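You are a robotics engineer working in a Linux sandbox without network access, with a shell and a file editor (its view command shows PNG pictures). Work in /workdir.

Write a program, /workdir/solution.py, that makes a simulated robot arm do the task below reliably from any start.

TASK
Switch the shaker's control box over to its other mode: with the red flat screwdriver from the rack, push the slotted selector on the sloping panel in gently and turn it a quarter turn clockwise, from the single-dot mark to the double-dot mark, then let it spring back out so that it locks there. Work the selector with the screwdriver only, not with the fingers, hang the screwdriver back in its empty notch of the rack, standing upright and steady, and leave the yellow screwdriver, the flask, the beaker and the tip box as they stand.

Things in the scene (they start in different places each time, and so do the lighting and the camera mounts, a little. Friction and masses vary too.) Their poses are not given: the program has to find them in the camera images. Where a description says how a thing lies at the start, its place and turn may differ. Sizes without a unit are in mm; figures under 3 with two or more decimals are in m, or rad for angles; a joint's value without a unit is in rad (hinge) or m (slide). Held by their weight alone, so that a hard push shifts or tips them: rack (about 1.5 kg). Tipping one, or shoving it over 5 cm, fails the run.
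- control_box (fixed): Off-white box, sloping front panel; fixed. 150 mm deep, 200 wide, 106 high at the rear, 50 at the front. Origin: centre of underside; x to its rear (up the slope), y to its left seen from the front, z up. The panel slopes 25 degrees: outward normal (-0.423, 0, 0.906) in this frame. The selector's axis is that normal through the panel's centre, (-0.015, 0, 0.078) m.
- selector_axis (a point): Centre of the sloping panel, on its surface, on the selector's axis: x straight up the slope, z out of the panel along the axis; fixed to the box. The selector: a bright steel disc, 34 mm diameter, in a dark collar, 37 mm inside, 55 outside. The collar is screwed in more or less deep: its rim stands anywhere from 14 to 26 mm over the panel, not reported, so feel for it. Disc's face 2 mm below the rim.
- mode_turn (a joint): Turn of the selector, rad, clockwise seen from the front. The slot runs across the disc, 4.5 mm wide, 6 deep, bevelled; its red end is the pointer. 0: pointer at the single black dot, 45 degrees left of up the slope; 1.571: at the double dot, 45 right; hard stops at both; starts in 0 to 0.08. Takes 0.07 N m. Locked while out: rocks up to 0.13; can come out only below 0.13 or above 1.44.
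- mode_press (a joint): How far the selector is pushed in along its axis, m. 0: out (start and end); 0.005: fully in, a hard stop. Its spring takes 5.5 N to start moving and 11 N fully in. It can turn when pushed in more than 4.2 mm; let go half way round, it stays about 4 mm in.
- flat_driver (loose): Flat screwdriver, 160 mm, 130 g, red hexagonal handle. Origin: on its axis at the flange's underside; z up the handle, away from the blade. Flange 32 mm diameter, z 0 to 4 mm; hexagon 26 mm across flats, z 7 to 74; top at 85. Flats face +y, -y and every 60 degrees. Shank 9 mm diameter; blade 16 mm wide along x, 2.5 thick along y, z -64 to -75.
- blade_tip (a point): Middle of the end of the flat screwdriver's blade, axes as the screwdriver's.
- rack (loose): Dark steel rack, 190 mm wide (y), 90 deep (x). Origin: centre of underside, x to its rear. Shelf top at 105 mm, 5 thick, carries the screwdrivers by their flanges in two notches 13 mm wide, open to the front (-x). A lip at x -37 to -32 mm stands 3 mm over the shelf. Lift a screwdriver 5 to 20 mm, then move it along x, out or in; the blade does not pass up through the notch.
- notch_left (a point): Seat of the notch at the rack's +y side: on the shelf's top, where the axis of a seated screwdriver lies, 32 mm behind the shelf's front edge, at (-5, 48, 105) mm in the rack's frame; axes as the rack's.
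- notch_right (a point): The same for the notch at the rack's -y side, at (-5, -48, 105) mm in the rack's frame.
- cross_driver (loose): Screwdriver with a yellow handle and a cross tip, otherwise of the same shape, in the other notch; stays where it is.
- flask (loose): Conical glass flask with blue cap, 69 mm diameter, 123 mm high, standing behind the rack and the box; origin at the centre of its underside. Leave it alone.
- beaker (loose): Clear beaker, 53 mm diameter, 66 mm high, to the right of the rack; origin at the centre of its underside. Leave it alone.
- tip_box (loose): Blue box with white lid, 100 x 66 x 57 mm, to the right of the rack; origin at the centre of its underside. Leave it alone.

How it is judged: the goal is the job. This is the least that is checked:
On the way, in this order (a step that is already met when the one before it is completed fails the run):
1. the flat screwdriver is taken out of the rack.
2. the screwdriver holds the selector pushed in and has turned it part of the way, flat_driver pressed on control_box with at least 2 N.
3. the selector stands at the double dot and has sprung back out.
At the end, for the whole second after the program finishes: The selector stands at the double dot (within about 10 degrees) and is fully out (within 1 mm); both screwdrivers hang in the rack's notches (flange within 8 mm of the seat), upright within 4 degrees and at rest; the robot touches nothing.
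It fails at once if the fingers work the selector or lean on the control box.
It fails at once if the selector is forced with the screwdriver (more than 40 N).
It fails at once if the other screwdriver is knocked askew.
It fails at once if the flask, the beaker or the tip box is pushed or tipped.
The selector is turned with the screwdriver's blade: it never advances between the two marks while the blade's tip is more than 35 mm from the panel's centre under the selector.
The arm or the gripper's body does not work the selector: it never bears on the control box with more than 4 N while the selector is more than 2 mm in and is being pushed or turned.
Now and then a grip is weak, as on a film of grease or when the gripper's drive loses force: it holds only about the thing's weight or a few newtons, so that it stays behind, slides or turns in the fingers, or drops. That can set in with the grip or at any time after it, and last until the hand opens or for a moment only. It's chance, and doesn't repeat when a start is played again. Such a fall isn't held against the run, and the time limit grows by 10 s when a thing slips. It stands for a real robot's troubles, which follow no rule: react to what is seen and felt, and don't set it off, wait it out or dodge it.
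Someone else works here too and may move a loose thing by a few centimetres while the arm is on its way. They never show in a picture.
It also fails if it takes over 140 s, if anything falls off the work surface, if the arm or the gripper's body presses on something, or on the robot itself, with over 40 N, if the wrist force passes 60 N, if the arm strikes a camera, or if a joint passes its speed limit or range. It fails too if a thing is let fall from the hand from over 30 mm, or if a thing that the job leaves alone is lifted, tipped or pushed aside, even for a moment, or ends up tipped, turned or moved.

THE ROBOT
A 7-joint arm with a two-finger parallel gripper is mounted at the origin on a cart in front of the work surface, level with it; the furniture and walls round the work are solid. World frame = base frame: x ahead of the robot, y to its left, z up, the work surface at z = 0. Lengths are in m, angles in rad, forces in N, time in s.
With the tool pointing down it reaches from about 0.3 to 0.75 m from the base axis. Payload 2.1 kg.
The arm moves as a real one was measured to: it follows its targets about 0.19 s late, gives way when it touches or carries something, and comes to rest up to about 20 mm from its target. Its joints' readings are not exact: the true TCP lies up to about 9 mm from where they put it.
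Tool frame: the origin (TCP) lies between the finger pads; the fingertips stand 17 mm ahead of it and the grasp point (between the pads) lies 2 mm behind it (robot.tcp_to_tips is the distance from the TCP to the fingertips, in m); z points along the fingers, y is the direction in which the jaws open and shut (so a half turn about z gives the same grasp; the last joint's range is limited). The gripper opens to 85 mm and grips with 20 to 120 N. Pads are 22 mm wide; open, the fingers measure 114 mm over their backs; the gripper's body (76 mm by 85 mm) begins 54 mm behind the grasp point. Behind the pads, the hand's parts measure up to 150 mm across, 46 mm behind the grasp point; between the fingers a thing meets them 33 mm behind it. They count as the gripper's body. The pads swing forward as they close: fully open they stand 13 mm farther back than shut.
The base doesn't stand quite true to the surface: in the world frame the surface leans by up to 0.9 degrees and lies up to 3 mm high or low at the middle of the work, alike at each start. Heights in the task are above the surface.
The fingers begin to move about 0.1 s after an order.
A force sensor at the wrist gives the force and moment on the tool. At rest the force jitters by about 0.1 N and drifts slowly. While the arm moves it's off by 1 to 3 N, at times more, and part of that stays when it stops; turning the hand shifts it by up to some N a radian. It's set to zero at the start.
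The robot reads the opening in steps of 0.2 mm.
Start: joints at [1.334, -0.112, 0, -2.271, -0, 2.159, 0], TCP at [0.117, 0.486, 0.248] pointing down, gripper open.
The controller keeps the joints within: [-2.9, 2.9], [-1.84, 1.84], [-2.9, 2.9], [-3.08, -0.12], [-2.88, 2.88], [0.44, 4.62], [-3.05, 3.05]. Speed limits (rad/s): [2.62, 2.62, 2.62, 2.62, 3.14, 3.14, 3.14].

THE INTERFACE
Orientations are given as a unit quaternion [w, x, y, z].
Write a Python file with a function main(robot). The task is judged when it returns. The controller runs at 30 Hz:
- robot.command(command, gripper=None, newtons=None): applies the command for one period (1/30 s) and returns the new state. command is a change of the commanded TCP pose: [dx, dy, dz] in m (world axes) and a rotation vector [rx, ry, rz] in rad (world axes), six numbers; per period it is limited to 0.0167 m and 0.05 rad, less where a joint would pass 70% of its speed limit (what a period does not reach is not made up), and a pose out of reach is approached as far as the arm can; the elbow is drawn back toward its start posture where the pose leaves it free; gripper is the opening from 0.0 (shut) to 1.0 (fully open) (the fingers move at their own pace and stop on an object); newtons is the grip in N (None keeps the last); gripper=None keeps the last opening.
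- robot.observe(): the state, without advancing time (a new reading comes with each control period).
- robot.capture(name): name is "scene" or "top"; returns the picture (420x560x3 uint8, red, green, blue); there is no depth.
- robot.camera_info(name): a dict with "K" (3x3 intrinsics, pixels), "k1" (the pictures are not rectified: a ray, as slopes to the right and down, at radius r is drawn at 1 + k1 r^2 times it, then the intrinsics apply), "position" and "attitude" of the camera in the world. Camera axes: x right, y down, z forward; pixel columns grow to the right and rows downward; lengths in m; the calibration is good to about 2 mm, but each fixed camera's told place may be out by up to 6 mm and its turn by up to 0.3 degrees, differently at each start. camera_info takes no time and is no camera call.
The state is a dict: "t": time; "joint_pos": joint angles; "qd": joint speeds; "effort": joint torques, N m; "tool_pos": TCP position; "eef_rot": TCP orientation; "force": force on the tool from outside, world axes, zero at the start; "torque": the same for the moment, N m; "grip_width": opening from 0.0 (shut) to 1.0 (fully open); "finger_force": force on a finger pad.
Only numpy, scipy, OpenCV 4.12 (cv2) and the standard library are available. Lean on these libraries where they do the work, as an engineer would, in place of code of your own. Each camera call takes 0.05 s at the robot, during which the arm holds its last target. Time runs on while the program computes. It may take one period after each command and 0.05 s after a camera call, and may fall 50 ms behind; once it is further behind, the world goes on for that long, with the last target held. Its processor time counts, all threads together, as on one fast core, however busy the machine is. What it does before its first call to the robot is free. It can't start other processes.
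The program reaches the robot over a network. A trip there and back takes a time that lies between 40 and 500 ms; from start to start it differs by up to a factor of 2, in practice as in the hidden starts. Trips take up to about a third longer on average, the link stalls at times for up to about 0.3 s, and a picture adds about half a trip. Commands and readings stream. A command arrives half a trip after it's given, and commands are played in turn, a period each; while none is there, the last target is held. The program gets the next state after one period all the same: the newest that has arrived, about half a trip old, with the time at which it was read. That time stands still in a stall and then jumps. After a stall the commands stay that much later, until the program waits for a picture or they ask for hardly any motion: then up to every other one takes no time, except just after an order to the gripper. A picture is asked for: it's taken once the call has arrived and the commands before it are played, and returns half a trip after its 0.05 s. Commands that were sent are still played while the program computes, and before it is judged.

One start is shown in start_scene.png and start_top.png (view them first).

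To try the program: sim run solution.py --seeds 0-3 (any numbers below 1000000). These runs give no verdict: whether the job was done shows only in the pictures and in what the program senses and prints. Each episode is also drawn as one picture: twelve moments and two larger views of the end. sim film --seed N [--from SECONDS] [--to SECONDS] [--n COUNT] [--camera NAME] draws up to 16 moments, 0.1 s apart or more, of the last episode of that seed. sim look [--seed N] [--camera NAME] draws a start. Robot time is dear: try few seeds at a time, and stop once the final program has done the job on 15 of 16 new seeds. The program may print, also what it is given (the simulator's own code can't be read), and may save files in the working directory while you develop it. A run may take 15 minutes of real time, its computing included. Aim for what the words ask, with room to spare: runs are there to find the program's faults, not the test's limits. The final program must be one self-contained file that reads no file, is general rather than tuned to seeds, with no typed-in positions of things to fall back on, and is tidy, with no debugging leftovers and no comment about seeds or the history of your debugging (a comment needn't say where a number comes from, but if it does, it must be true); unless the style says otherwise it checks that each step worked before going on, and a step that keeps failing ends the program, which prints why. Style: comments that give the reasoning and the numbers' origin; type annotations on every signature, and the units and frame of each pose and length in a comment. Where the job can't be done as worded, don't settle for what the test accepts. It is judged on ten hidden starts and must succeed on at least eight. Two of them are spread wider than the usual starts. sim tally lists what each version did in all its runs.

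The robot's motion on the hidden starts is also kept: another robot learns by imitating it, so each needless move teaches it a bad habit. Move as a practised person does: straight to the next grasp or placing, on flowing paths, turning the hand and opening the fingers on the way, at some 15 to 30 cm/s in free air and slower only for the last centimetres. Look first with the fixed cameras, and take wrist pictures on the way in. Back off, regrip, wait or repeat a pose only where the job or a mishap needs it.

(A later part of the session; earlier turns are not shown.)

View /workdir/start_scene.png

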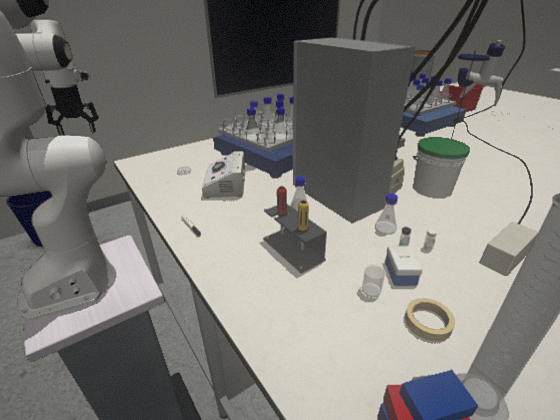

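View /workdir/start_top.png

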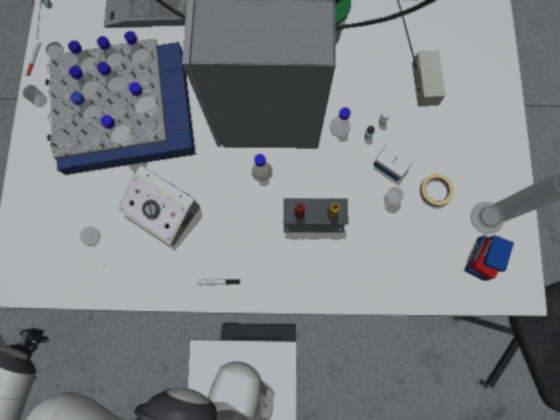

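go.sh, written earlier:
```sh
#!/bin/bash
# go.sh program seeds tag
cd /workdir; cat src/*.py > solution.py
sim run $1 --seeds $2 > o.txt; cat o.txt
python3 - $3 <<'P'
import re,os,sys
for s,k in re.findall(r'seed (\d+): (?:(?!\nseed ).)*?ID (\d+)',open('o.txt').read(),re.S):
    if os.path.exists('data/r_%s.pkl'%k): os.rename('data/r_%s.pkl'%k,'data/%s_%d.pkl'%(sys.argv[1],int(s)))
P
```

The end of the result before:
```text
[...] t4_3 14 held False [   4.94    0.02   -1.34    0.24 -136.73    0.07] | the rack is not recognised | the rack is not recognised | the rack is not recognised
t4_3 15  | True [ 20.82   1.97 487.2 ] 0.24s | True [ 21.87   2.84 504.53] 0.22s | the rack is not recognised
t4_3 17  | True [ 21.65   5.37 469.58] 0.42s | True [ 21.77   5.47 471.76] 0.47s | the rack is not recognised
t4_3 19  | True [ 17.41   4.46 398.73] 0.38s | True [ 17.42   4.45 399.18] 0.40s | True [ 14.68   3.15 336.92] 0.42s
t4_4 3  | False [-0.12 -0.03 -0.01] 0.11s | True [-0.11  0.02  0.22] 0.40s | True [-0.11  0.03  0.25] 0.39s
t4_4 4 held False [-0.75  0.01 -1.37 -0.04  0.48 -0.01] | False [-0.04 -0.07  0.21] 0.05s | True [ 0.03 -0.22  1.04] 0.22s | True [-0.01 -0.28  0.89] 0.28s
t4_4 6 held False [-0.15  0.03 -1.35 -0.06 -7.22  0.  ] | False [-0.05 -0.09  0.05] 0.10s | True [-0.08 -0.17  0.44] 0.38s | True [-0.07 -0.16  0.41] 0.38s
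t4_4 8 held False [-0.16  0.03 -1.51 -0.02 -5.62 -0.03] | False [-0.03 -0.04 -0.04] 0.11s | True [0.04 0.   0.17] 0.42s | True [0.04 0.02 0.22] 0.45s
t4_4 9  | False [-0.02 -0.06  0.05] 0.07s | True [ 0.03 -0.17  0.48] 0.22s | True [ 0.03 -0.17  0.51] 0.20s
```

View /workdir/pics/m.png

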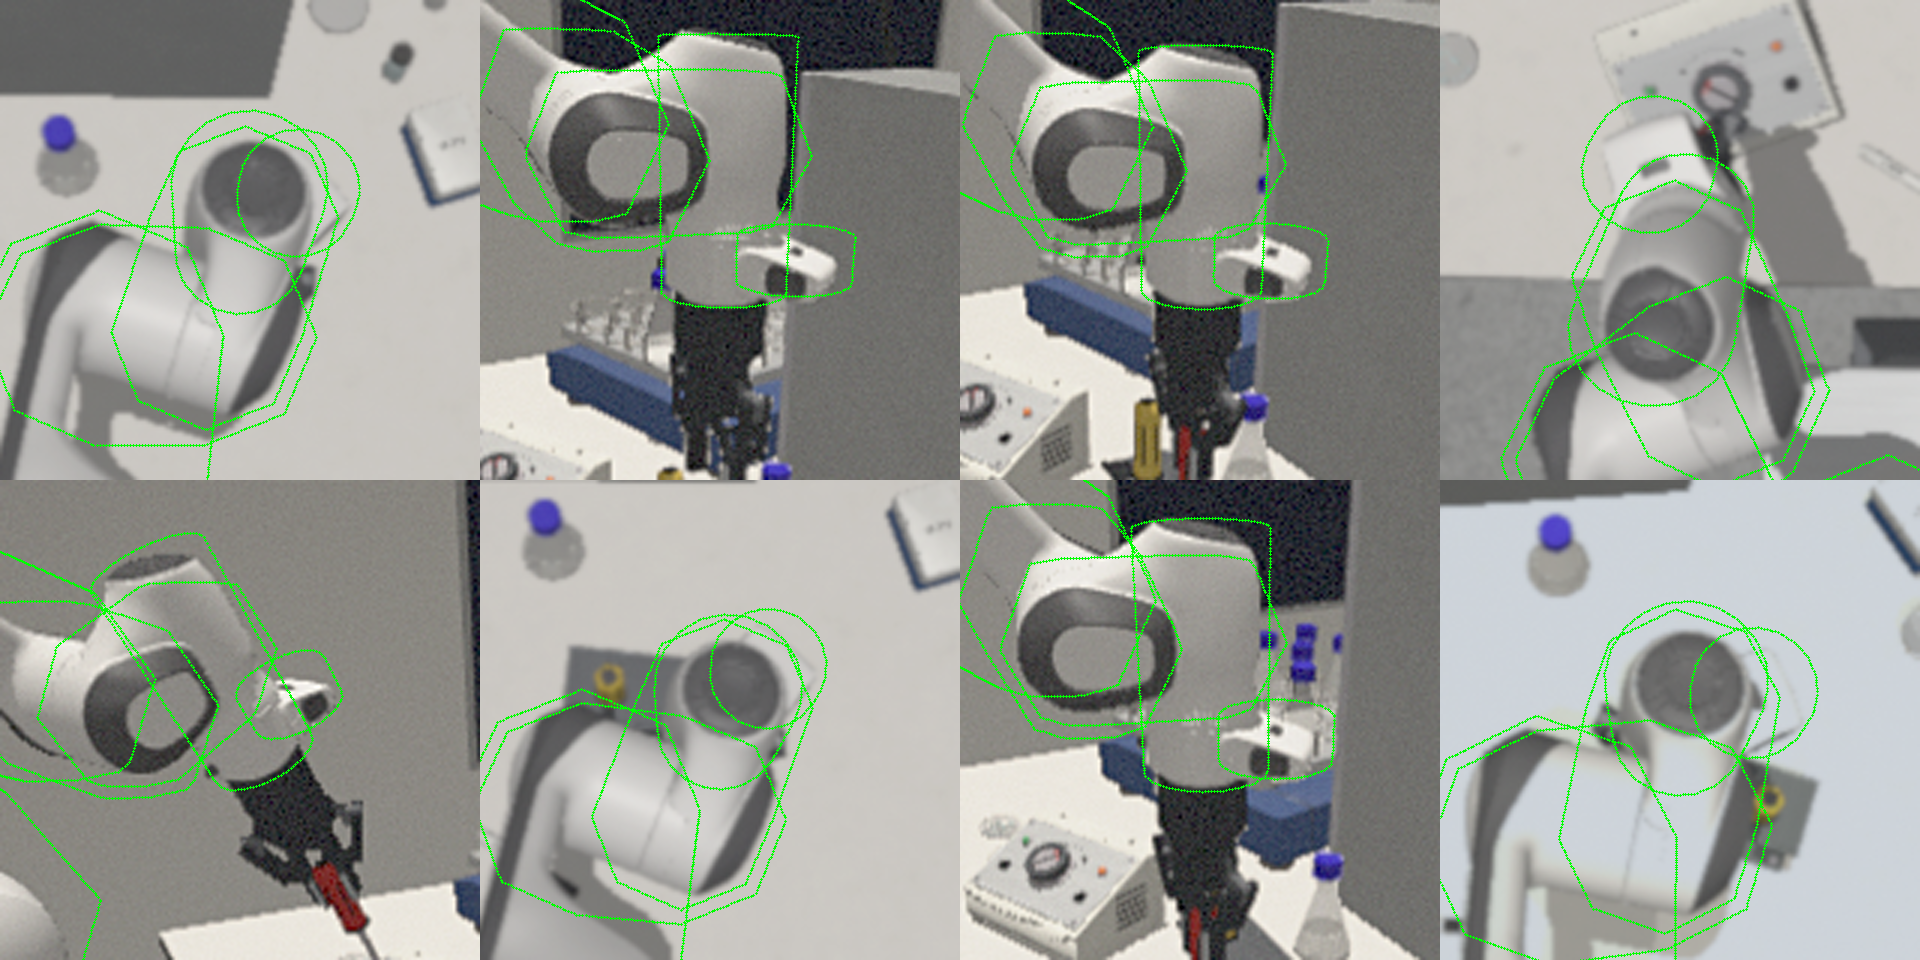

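```bash
cd /workdir; sed -i 's/np.arange(-4, 5) \* 0.07/np.arange(-6, 7) * 0.07/; s/70 mm and 0.3 rad/70 mm and 0.42 rad/' src/b_vision.py; dev/go.sh dev/t2.py 5-8 t5
```

```text
seed 5: ran (37.16 s, 0.57 s of it while the program computed)
  peaks (forces smoothed over 0.04 s; joint_speed as a share of its limit): {'wrist_N': 21.81, 'joint_speed': 0.32}
  printed:
    ID 185037
    selector 1.3877787807814457e-17 -1 [0.49 0.1  0.05]
    moved False [ 0.53 -0.27 -0.46] [-0.21  1.44 -0.11 -1.32  1.95 -0.29  7.64]
    grip 24.894847775175645 88.64054169505835 [0.02 0.03 0.12] [-0.45  0.27 -0.77  0.99  3.21  1.43] 9.8333
    lifted False [ 2.3   0.02 -0.97 -0.08  1.83  0.12] [ 2.48  1.82 11.54] 88.460658704862
    blade [ 85.14 123.27  68.82] [ 2.66  0.01 -0.85 -0.06 -2.58  0.3 ] 16.8917 -0.4904370397468769
    landed [ 4.19  3.18 -3.68] [-0.44 -0.9   0.69] 20.1167
    pressed [  4.11   3.95 -11.71] [ 0.91 -2.19 11.97] 21.325
    turned False 1.6307085532466608 0.1005212375853882 [  1.86  -1.16 -11.82] [-3.41 -0.22 20.72] 23.925
    released 5.769588788860691 [ 1.18 -1.02 -5.84] 25.225
    front False False 1.5200000000000002 [ 2.13  0.   -0.96  0.05 -1.04  0.26] [-60.84   2.98  11.81] 29.9917
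    set [-0.3  -0.87 -0.45] [-0.14  0.12  0.86] 33.1583
    seated [  0.95  -0.12  -0.54  24.23 -18.26  -0.01] 35.475
    The selector is locked at the double dot and the screwdriver hangs in its notch.
seed 6: ran (33.73 s, 0.51 s of it while the program computed)
  peaks (forces smoothed over 0.04 s; joint_speed as a share of its limit): {'wrist_N': 20.71, 'joint_speed': 0.39}
  printed:
    ID 057619
    selector 0.060000000000000026 -1 [ 0.47  0.23 -0.22]
    moved False [ 0.47 -0.09 -0.3 ] [-1.56 -0.89 -1.11  0.83  0.92  0.8   8.5 ]
    grip 24.894847775175645 88.61177981598303 [-0.39  0.5   2.29] [-0.2  -0.61 -0.11 -1.39  0.91 -1.36] 7.9083
    lifted False [ 0.88 -0.01 -0.24  0.05  0.74  0.03] [ 1.38  0.34 12.17] 88.2489483221434
    blade [64.35 97.8  38.25] [ 0.77 -0.06 -0.31  0.44  1.9   0.16] 15.2167 -0.788331505518027
    landed [-2.45  1.85 -4.27] [-0.78 -0.04  1.32] 17.8167
    pressed [-1.67  2.17 -9.92] [ 0.32 -0.97 12.72] 18.7833
    turned False 1.6425898421729717 0.08994382174593839 [-1.2   4.   -9.95] [-0.08  0.05 19.12] 21.3833
    released 6.0169853179856405 [-0.12  3.93 -3.94] 22.725
    front False False 1.5707963267948966 [  1.02  -0.08  -0.28   0.76 -14.39   0.17] [-59.93  -1.    14.69] 27.0083
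    set [-1.04 -0.63  0.39] [-0.36  0.16  1.13] 30.1167
    seated [-0.25 -0.09 -0.27 18.73 -0.95 -0.  ] 32.1333
    The selector is locked at the double dot and the screwdriver hangs in its notch.
seed 7: ran (32.41 s, 0.58 s of it while the program computed)
  peaks (forces smoothed over 0.04 s; joint_speed as a share of its limit): {'wrist_N': 18.91, 'joint_speed': 0.54}
  printed:
    ID 124358
    selector 0.08000000000000004 1 [ 0.54  0.31 -0.14]
    moved False [ 0.47 -0.07  0.47] [-0.85 -1.69 -0.43  0.97  0.76  1.78  5.39]
    grip 24.894847775175645 88.50074105183012 [ 0.03  0.39 -0.24] [-0.36 -0.52 -0.01 -1.1   0.92 -1.52] 7.5
    lifted False [ 1.36 -0.   -0.16  0.04  1.95 -0.01] [ 1.91 -0.95 12.4 ] 88.28476623748429
    blade [47.46 35.74 64.86] [ 1.48 -0.03 -0.54  0.27  2.1   0.1 ] 14.4083 -0.611392284883516
    landed [-0.84  0.97 -3.89] [ 0.07  0.06 -0.01] 17.1667
    pressed [ -0.58   1.87 -10.82] [ 0.84 -0.7  15.39] 18.0833
    turned False 1.6766230812775749 0.061715991066938654 [  0.25   1.87 -10.63] [ 1.71  0.65 14.85] 20.6833
    released 5.08606133263978 [ 1.3   1.65 -4.33] 21.85
    front False False 1.5600000000000003 [ 1.53 -0.03 -0.64  0.25  8.54  0.27] [-60.08  -1.56  14.34] 26.1167
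    set [-2.15 -0.36  0.16] [-0.81 -0.4   3.73] 28.925
    seated [ -1.58  -0.14  -0.2    8.42 -16.21   0.  ] 30.9
    The selector is locked at the double dot and the screwdriver hangs in its notch.
seed 8: ran (35.74 s, 0.53 s of it while the program computed)
  peaks (forces smoothed over 0.04 s; joint_speed as a share of its limit): {'wrist_N': 17.95, 'joint_speed': 0.41}
  printed:
    ID 537729
    selector 0.060000000000000026 -1 [0.52 0.3  0.11]
    moved False [ 0.63 -0.29 -0.24] [ 1.33  1.37  1.78 -0.53 -0.47 -1.06 -6.58]
    grip 25.063056206088994 88.24890716001391 [ 0.12 -0.05 -0.9 ] [ 0.1  -0.85 -0.05 -2.69  1.7   0.15] 9.1667
    lifted False [-0.04 -0.02 -0.49  0.04 -6.21  0.07] [ 3.44  1.24 13.46] 88.31233855336905
    blade [42.49 65.09 55.95] [-0.02  0.   -0.33 -0.11 -7.35  0.11] 16.7 0.1764706928010621
    landed [-0.79  0.91 -3.9 ] [ 0.37  0.04 -0.5 ] 18.85
    pressed [  0.27   1.66 -11.35] [ 1.09 -0.16 13.91] 19.925
    turned False 1.6514447327513349 0.0879813330415522 [  0.65   1.88 -11.23] [ 1.09  0.03 17.34] 22.575
    released 5.560618969905034 [ 1.11  1.6  -5.13] 23.7917
    front False False 1.4600000000000002 [  0.29   0.01  -0.3   -0.26 -13.12   0.24] [-61.08   1.53  13.62] 29.35
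    set [-1.68  0.05 -0.52] [-0.44 -0.27  2.27] 32.3
    seated [  1.54  -0.17  -0.32  16.14 -43.76  -0.  ] 34.2167
    The selector is locked at the double dot and the screwdriver hangs in its notch.
seed 5 drawn, picture: /workdir/pics/film_37_5.png
seed 6 drawn, picture: /workdir/pics/film_37_6.png
seed 7 drawn, picture: /workdir/pics/film_37_7.png
seed 8 drawn, picture: /workdir/pics/film_37_8.png
4 run
```

```bash
cd /workdir; export OMP_NUM_THREADS=1; python3 dev/tp.py t5_5 0 26; cp pics/p2.png pics/p3.png;  python3 dev/tp.py t5_8 0 26; python3 dev/lp.py t5_5; cat > dev/endv.py <<'E'
from lib import *
from pv import pics
ims=[]
for f in sys.argv[1:]:
    P=pics(f); tp=[p for p in P if p.name=='top'][-1]; s=P[-1].scene; x=s.state
    sh=S.Shape(lambda x:S.face_pose(x)@S.spin(-np.pi/2),[S.block((-.028,.028),(-.0001,.0001),(0,))],'dark')
    ims+=[overlay(tp,x,[],S.face_pose(x)[:3,3],16,10,1),overlay(tp,x,[S.Sighting(tp,[sh],[],0)],S.face_pose(x)[:3,3],16,10,1),overlay(P[-1],x,[],S.seat_pose(x)[:3,3] if 0 else s.seat_pose(x)[:3,3],40,4,.7)]
    cv2.putText(ims[-3],f,(5,20),0,.7,(0,0,255),2)
cv2.imwrite('pics/m.png',mont(ims,6))
E
python3 dev/endv.py t5_5 t5_6 t5_7 t5_8
```

View /workdir/pics/m.png

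View /workdir/pics/p3.png

View /workdir/pics/p2.png

View /workdir/pics/p.png

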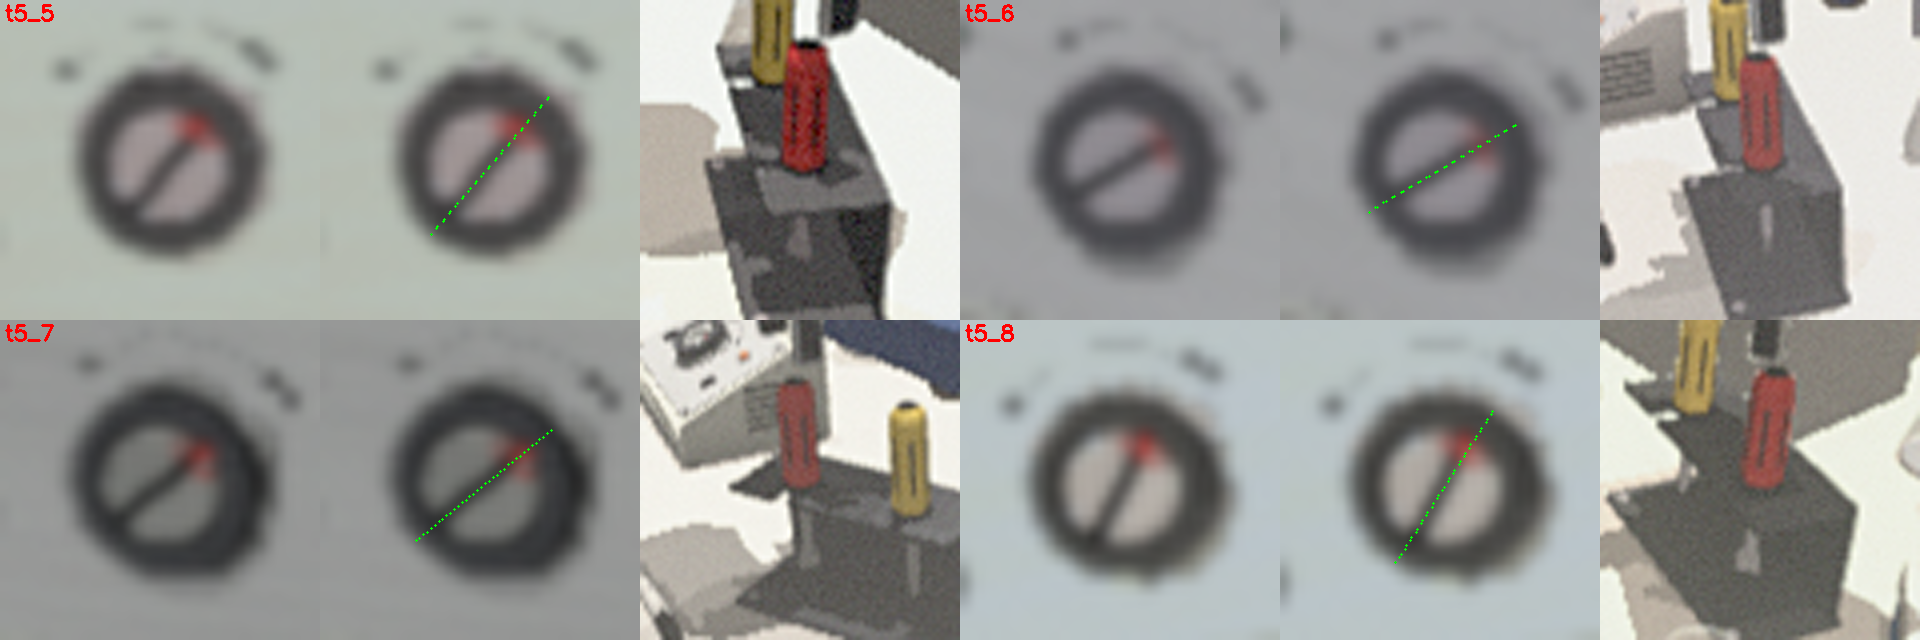

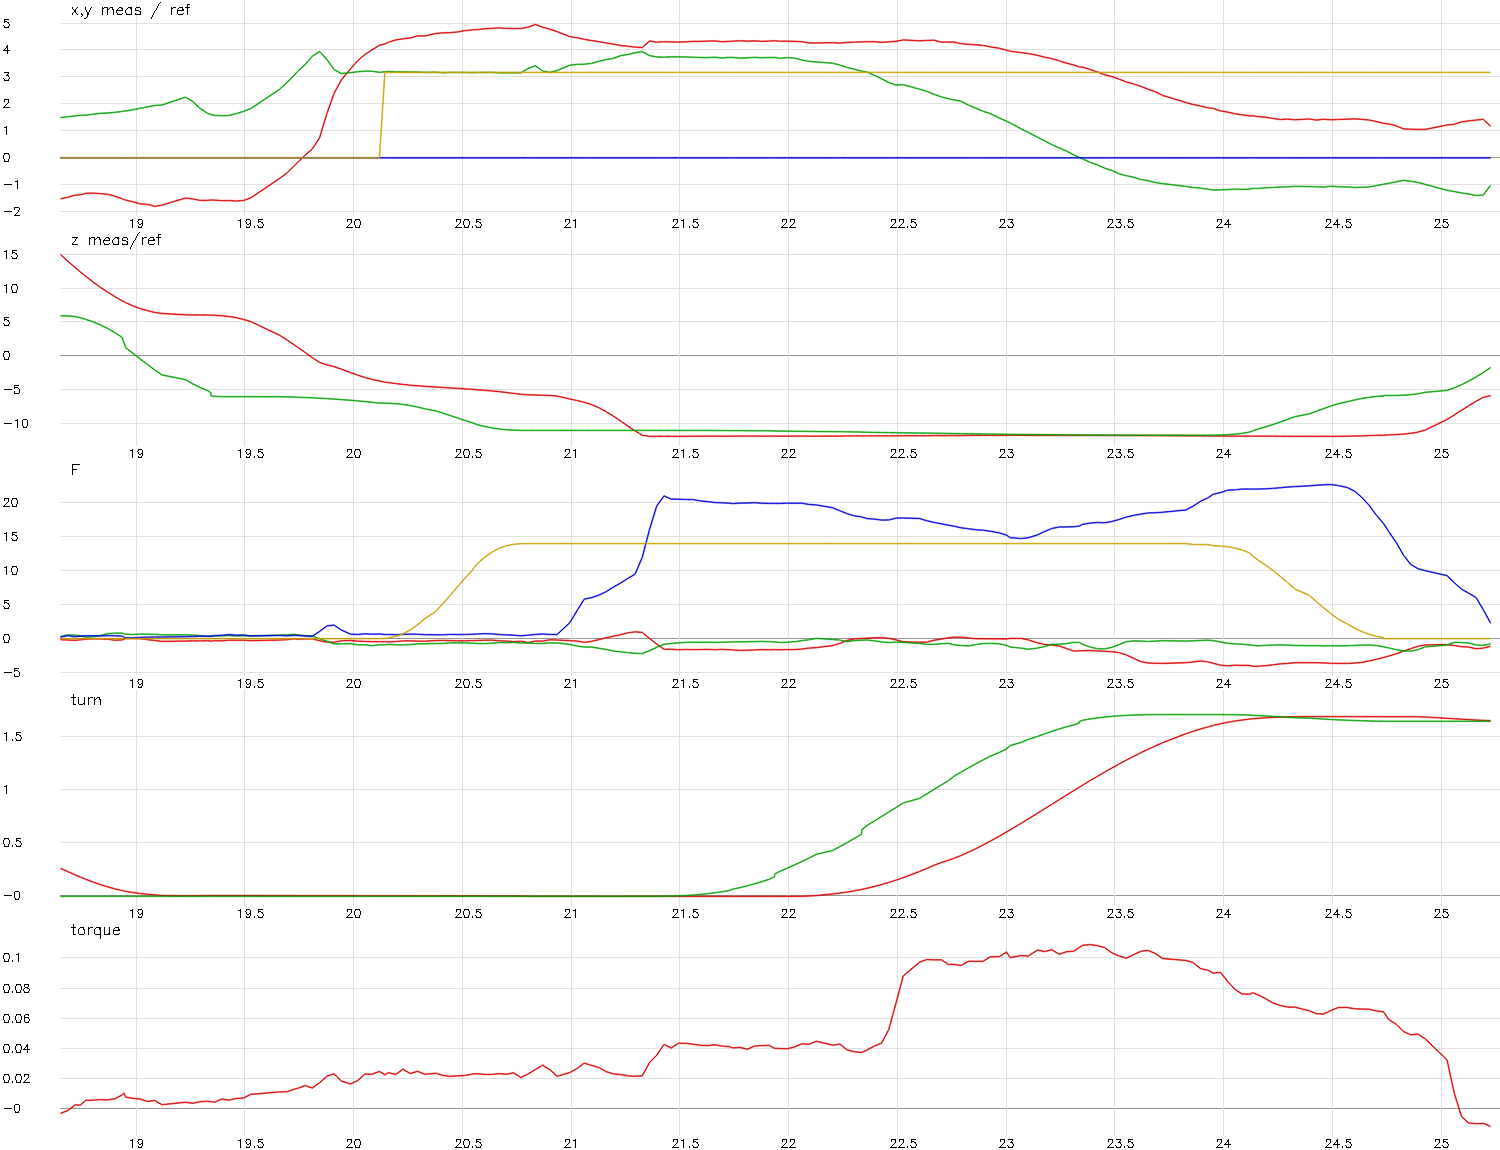

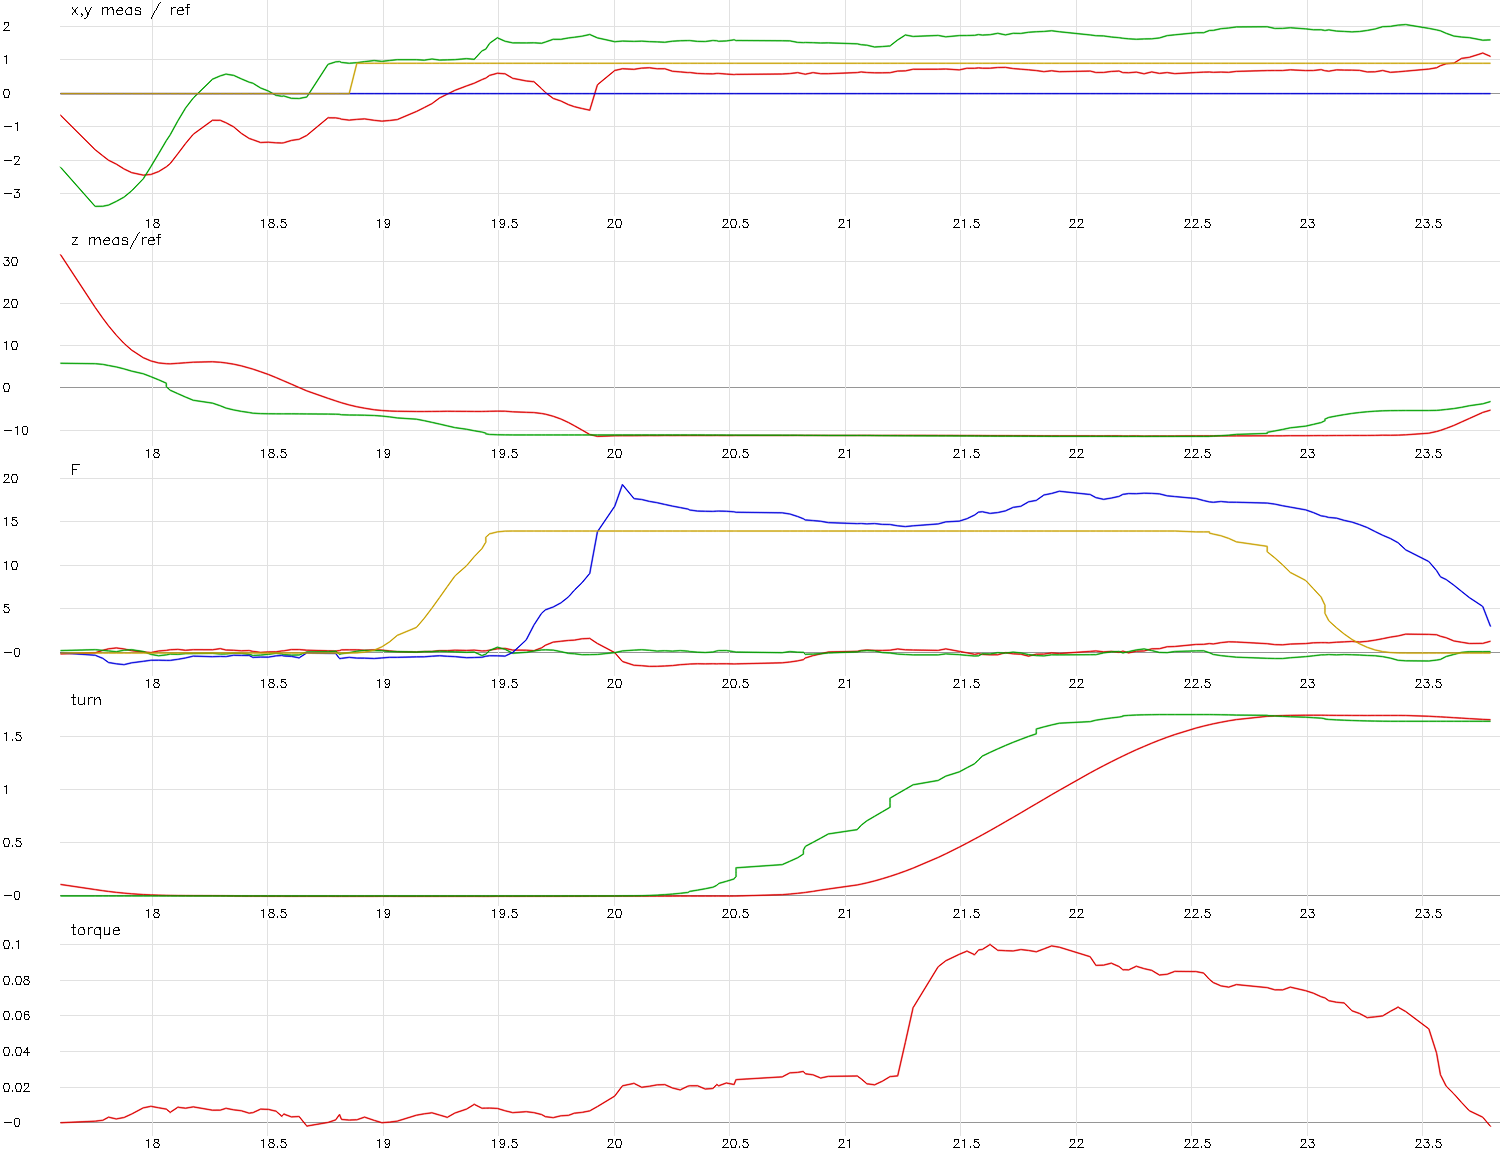

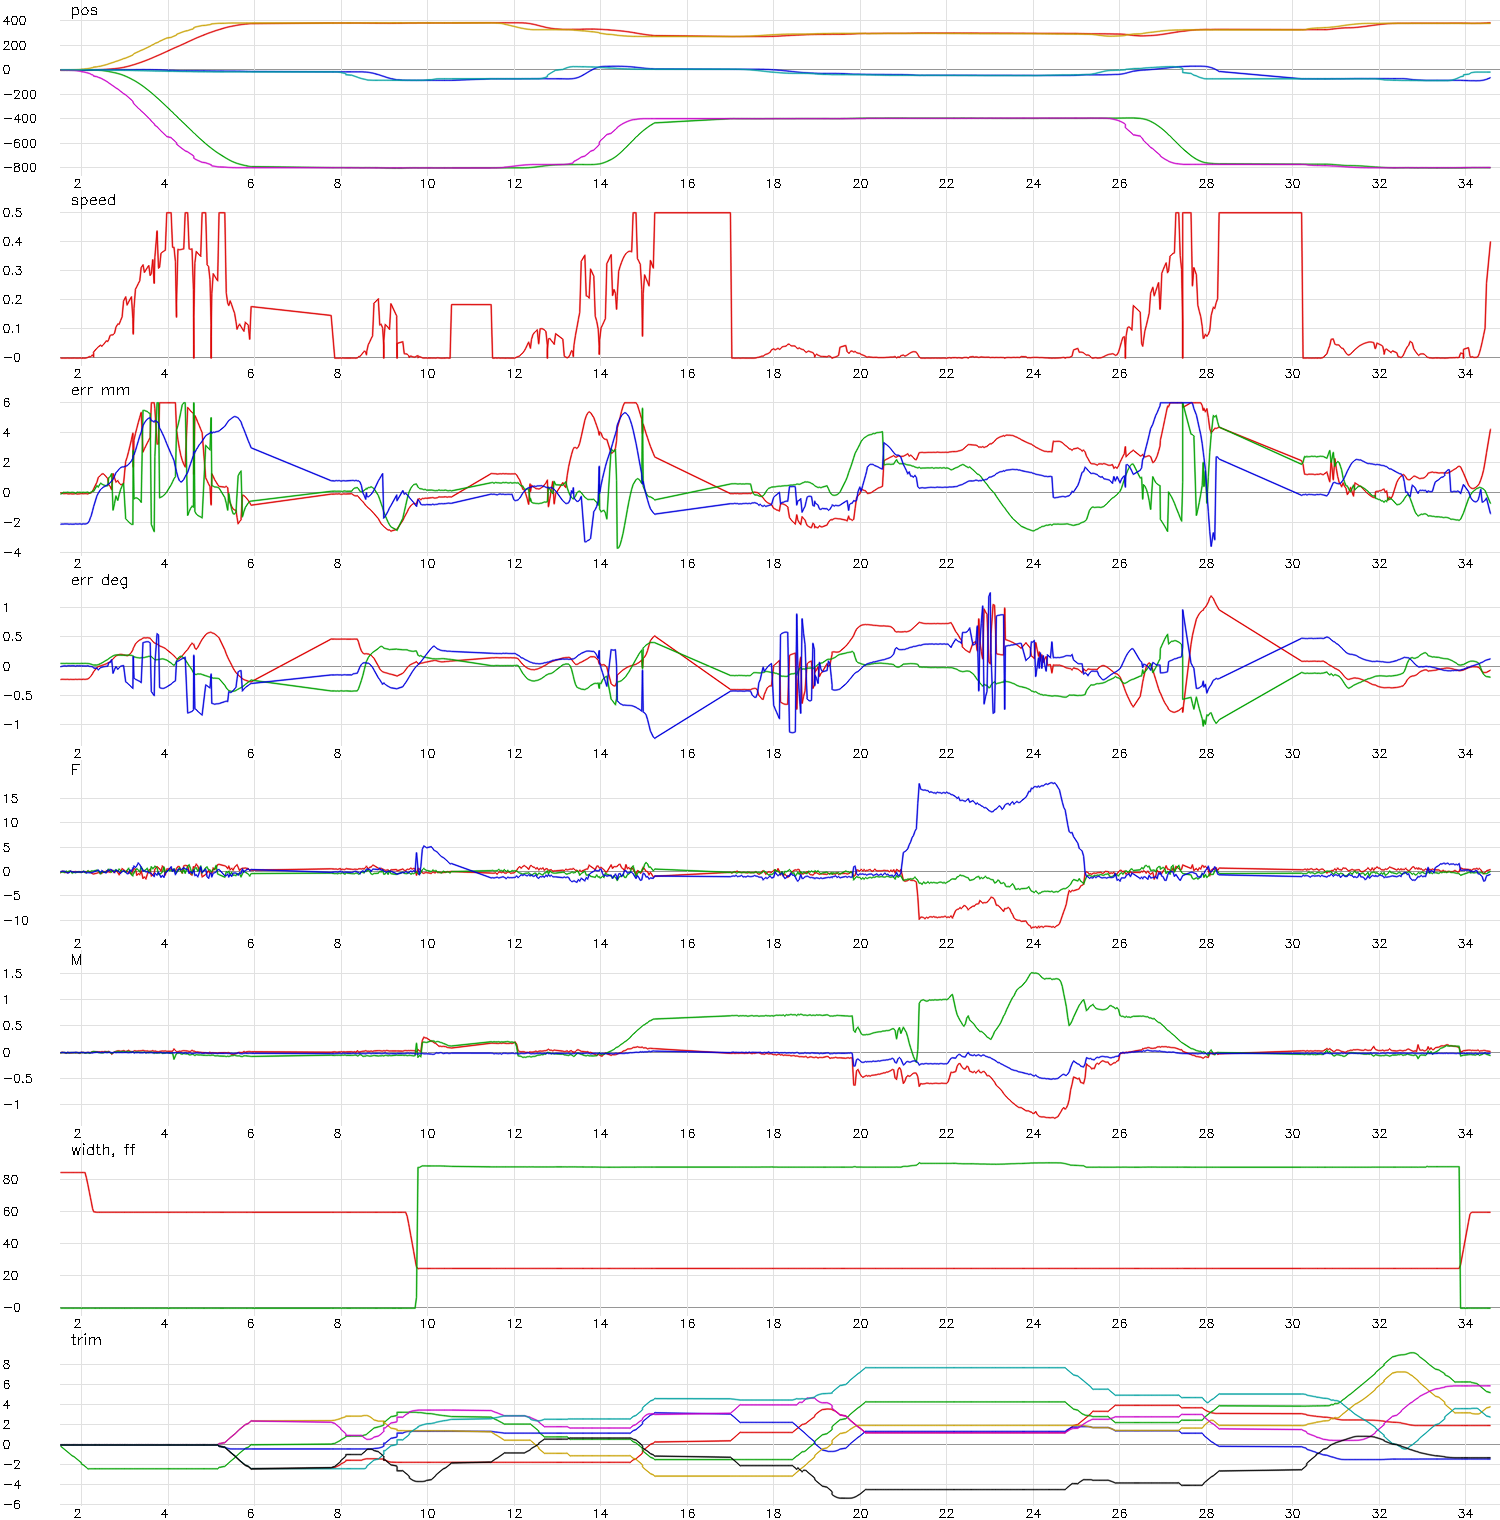

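```bash
cd /workdir; cat > dev/bias.py <<'E'
from lib import *
from pv import pics
import copy
def felt(s,D):
    T=np.array(D['touch']); Q={l[2]['t']:l[2]['joint_pos'] for l in D['log']}
    k=(T[:,10]>.3)&(T[:,10]<1.65)&(T[:,9]>10)&(T[:,13]>10); A=[];b=[];z=[]
    for t in T[k,0]:
        M=S.inverse(S.face_pose(s.state))@s.driver_pose(s.state,Q[t])@S.BLADE_TIP; th=-S.wrap(-np.interp(t,T[k,0],T[k,10])-.04+.15)
        n=np.array([np.sin(th),np.cos(th)]); A.append(n); b.append(n@M[:2,3]); z.append(M[2,3]+.011)
    return np.r_[np.linalg.lstsq(np.array(A),np.array(b),rcond=None)[0],np.mean(z)]*1e3
R=[]
for f in sys.argv[1:]:
    D=pickle.load(open('data/%s.pkl'%f,'rb')); P=pics(f); t0=D['touch'][0][0]; i=max(i for i,p in enumerate(P) if p.t<t0 and p.name=='top')+1
    out=[]
    for v in range(6):
        s=copy.deepcopy(P[i].scene); s.backdrop={'top':P[0],'scene':P[1]}; p=P[i]
        if v>=1: S.absorb(s.belief,[s.hand_sighting(p,4)],2)
        if v>=2: S.absorb(s.belief,[s.hand_sighting(P[i-1],4)],2)
        if v==3: S.absorb(s.belief,[s.handle_sighting(p,1)],2)
        if v>=4: S.absorb(s.belief,[s.handle_sighting(p,1),s.shank_sighting(p,1)],2)
        if v==5: S.absorb(s.belief,[s.box_sighting(p,1),s.box_sighting(P[i-1],1)],2)
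        out.append(felt(s,D))
    print(f,*[o.round(1) for o in out]); R.append(out)
print('mean',*np.mean(R,0).round(1)); print('std ',*np.std(R,0).round(1))
E
export OMP_NUM_THREADS=1; python3 dev/bias.py t4_3 t4_4 t5_5 t5_6 t5_7 t5_8
python3 - <<'E'
import sys; sys.path.insert(0,'dev'); from ed import *
edit('src/c_arm.py','''        start = np.array([*self.place[1:], self.turn, self.newtons])
        end = np.array([old if new is None else new for old, new in zip(start, (y, z, turn, newtons))])
        for time in np.arange(PERIOD, seconds + PERIOD, PERIOD):
            self.place[1], self.place[2], self.turn, self.newtons = start + (end - start) * ease(time / seconds)
''','''        now = (*self.place[1:], self.turn, self.newtons)
        change = np.array([0 if new is None else new - old for old, new in zip(now, (y, z, turn, newtons))])
        for time in np.arange(0, seconds, PERIOD):
            step = change * (ease((time + PERIOD) / seconds) - ease(time / seconds))
            self.place[1:] += step[:2]
            self.turn, self.newtons = self.turn + step[2], self.newtons + step[3]
''','wrench if self.newtons > 0 else None','wrench if self.newtons > 0.01 else None')
edit('src/d_job.py','WIND_UP = 0.05','WIND_UP = 0.075')
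E
dev/go.sh dev/t2.py 9-12 t5 | grep -v -e ID -e drawn -e printed
```

```text
t4_3 [ 4.7 -2.4 -0.2] [ 3.2 -1.2  0.4] [ 2.8 -1.2  0.5] [ 3.1 -1.1  0.8] [ 3.1 -0.9  0.7] [ 3.  -1.   0.6]
t4_4 [ 4.4 -0.2  0.6] [ 3.7 -0.4  0.6] [ 3.  -0.7  0.7] [ 3.  -0.8  0.9] [ 3.  -0.8  0.7] [ 3.  -0.8  0.5]
t5_5 [ 2.4  1.7 -1. ] [ 2.2  2.1 -0.3] [ 2.   1.7 -0.5] [ 2.2  1.8 -0.3] [ 1.8  1.5 -0.5] [ 1.9  1.5 -0.4]
t5_6 [2.8 1.6 1.1] [1.8 1.2 1.2] [0.1 0.2 1.2] [0.1 0.3 1.3] [0.1 0.6 1.2] [0.1 0.6 1.1]
t5_7 [ 2.8  2.1 -0.3] [ 2.6  2.1 -0.1] [0.8 1.4 0.2] [0.8 1.6 0.5] [0.7 1.7 0.5] [0.7 1.7 0.3]
t5_8 [-2.1  2.5  0.4] [-0.6  1.9  0.4] [ 0.6  1.4 -0.1] [0.7 1.4 0. ] [ 0.6  1.3 -0.3] [ 0.6  1.3 -0.3]
mean [2.5 0.9 0.1] [2.1 0.9 0.4] [1.5 0.5 0.3] [1.7 0.6 0.5] [1.5 0.6 0.4] [1.5 0.5 0.3]
std  [2.2 1.7 0.7] [1.4 1.3 0.5] [1.1 1.1 0.6] [1.2 1.1 0.5] [1.2 1.1 0.6] [1.2 1.1 0.5]
seed 9: ran (34.52 s, 0.44 s of it while the program computed)
  peaks (forces smoothed over 0.04 s; joint_speed as a share of its limit): {'wrist_N': 19.13, 'joint_speed': 0.33}
    selector 0.020000000000000018 -1 [0.44 0.25 0.25]
    moved False [ 0.6  -0.19  0.45] [ 2.67  1.85  2.85 -0.5  -0.89 -0.62 -6.82]
    grip 24.894847775175645 88.21195454933331 [ 0.04  0.11 -1.07] [ 0.43 -0.06  0.26 -1.36  0.23  2.42] 8.2417
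    lifted False [ 0.65  0.    0.15 -0.   -5.97 -0.08] [ 3.06 -1.56 12.55] 88.31445673364215
    blade [30.77 61.33 75.26] [ 0.94  0.01  0.36 -0.1  -7.57 -0.1 ] 15.775 -0.465455679675315
    landed [-0.6   2.17 -3.74] [-0.04 -0.07  0.  ] 17.7917
    pressed [ -1.4    2.44 -12.01] [ 0.2  -1.   12.49] 18.7833
    turned False 1.716248298661777 0.07383961191058012 [  1.     4.21 -12.02] [-1.74  1.54 17.79] 21.4167
    released 5.316827322346188 [ 1.28  2.81 -6.07] 22.5667
    front False False 1.5707963267948966 [  1.19   0.02   0.4   -0.22 -12.17  -0.1 ] [-62.15   0.93  12.71] 28.3
    set [-1.12 -0.19 -0.32] [-0.35  0.16  1.45] 31.1333
    seated [  0.04  -0.17  -0.14   5.59 -24.7   -0.  ] 32.9833
    The selector is locked at the double dot and the screwdriver hangs in its notch.
seed 10: ran (49.54 s, 1.05 s of it while the program computed)
  peaks (forces smoothed over 0.04 s; joint_speed as a share of its limit): {'wrist_N': 19.07, 'joint_speed': 0.51}
    selector 0.060000000000000026 1 [ 0.47  0.12 -0.24]
    moved False [ 0.57 -0.16  0.24] [-1.64  1.06 -1.61 -1.04  2.19 -0.68  9.58]
    grip 24.894847775175645 88.3701690332964 [-0.08  0.17  0.8 ] [ 0.39  0.83 -0.38  0.39  0.34  1.11] 8.4667
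    8.9 s: the grip weakened
    stock [ -1.98   0.01  12.93  -0.24 -65.83  -0.07] [-0.6   2.13  1.09] 3.1271839133114554 True
    set [ 0.85 -0.78  0.25] [ 0.31 -0.12  0.38] 11.9333
    seated [ 0.52  0.4   0.06  0.31 -7.85 -0.  ] 14.0917
    moved False [ 0.57 -0.16  0.23] [-2.5   1.45 -2.57 -0.84  2.66 -0.44 14.48]
    grip 24.894847775175645 88.20901597850025 [ 0.13 -0.17 -0.38] [-1.27 -1.05 -0.58 -1.8   3.15 -5.75] 17.7083
    18.1 s: the grip weakened
    stock [  0.88  -0.    -0.8    0.09 -26.23   0.12] [ 2.22 -1.3  12.24] 18.31311397603713 True
    set [-2.08 -1.2   0.4 ] [ 0.01 -0.49  1.16] 20.075
    seated [-0.14 -0.05 -0.28  3.18 -9.93 -0.01] 22.075
    moved False [ 0.57 -0.16  0.23] [-2.53  1.69 -2.48 -0.77  3.29 -0.54 14.97]
    grip 24.894847775175645 89.13170423358679 [-0.19  0.22  1.34] [-0.89  1.11 -0.74  1.1   1.93  3.83] 25.8833
    lifted False [ 1.12  0.   -0.94 -0.03 -0.5   0.08] [ 2.06 -1.1  13.13] 88.24381350539625
    blade [41.13 75.33 58.82] [ 1.54  0.02 -0.88 -0.19 -2.22  0.04] 31.8917 -0.10678247964118694
    landed [-0.91  2.7  -3.75] [ 0.08 -0.33 -0.41] 34.0333
    pressed [ -0.42   2.59 -11.52] [ 0.3  -1.09 14.59] 35.125
    turned False 1.6802451969510401 0.07289323650784935 [ -0.09   2.68 -11.36] [ 1.79 -1.15 11.83] 37.8417
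    released 5.420216971298631 [ 0.8   2.09 -5.39] 39.1167
    front False False None [ 1.46  0.01 -1.05 -0.09 -5.15  0.19] [-56.86  -1.57  17.01] 43.1083
    set [-2.72  0.79  0.1 ] [-0.88  0.21  2.77] 45.9333
    seated [ -1.97   0.72   0.12   2.41 -10.09  -0.  ] 47.9833
    The selector is locked at the double dot and the screwdriver hangs in its notch.
seed 11: ran (34.61 s, 0.54 s of it while the program computed)
  peaks (forces smoothed over 0.04 s; joint_speed as a share of its limit): {'wrist_N': 18.96, 'joint_speed': 0.39}
    selector 1.3877787807814457e-17 1 [0.49 0.27 0.04]
    moved False [ 0.42 -0.26 -0.74] [ 0.68 -0.77  0.86 -0.09 -2.74  1.64 -5.64]
    grip 24.894847775175645 88.28778890892863 [-0.25 -0.31  1.59] [ 0.07 -1.52  0.35 -1.24 -0.77 -5.94] 9.1
    lifted False [-0.69 -0.01  0.03  0.1  -1.83  0.03] [ 2.35  2.68 12.95] 88.2721016742289
    blade [34.66 59.49 43.4 ] [-0.55 -0.   -0.08  0.   -4.33  0.11] 16.125 0.12448948224770683
    landed [-1.64 -0.85 -3.58] [-0.26 -0.32 -0.25] 18.1833
    pressed [  0.06  -1.09 -10.13] [ 0.25  0.27 15.16] 19.275
    turned False 1.6496498772808876 0.07701287466806205 [ 1.94  0.47 -9.83] [ 0.83  0.53 13.87] 21.8917
    released 5.298717106702627 [ 2.53  0.17 -3.84] 23.225
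    front False False 1.5707963267948966 [  0.27  -0.02  -0.11   0.06 -13.34   0.11] [-61.38  -1.86  12.32] 28.0917
    set [-1.46 -1.12  0.04] [-0.4  -0.14  2.1 ] 30.95
    seated [ 0.1   0.13 -0.25 20.37 -9.59  0.  ] 33.0
    The selector is locked at the double dot and the screwdriver hangs in its notch.
seed 12: ran (31.48 s, 0.47 s of it while the program computed)
  peaks (forces smoothed over 0.04 s; joint_speed as a share of its limit): {'wrist_N': 20.14, 'joint_speed': 0.5}
    selector 0.04000000000000001 1 [ 0.47  0.15 -0.08]
    moved False [ 0.39 -0.19 -0.33] [-1.84 -0.9  -1.56  0.32  1.89  0.61  7.74]
    grip 25.063056206088994 88.61355001106858 [ 0.02  0.19 -0.2 ] [-0.15 -0.61  0.06 -0.18  0.49 -2.33] 7.9333
    lifted False [-0.15 -0.01  0.01  0.04  2.36  0.  ] [ 1.72 -0.6  11.54] 88.29132216051221
    blade [51.14 95.68 63.96] [ 0.2   0.02 -0.01 -0.09  0.38  0.11] 13.9 -0.17424260541979436
    landed [-0.73  2.51  0.7 ] [-0.74  0.16  2.78] 15.8083
    pressed [ -2.     1.08 -10.42] [-0.2  -0.92 14.51] 17.125
    turned False 1.6893617825236795 0.08399122637786087 [ 0.67  4.17 -9.9 ] [ 1.96 -0.57  9.59] 19.7667
    released 5.373541280179806 [ 1.53  2.82 -4.19] 21.1
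    front False False 1.5400000000000003 [-0.08  0.01 -0.01 -0.03  7.81  0.11] [-60.25  -0.85  13.39] 24.9083
    set [-2.21 -0.63 -0.05] [-0.27 -0.19  0.9 ] 27.7833
    seated [-2.55 -0.05 -0.13  6.36  4.96  0.  ] 29.95
    The selector is locked at the double dot and the screwdriver hangs in its notch.
4 run
```

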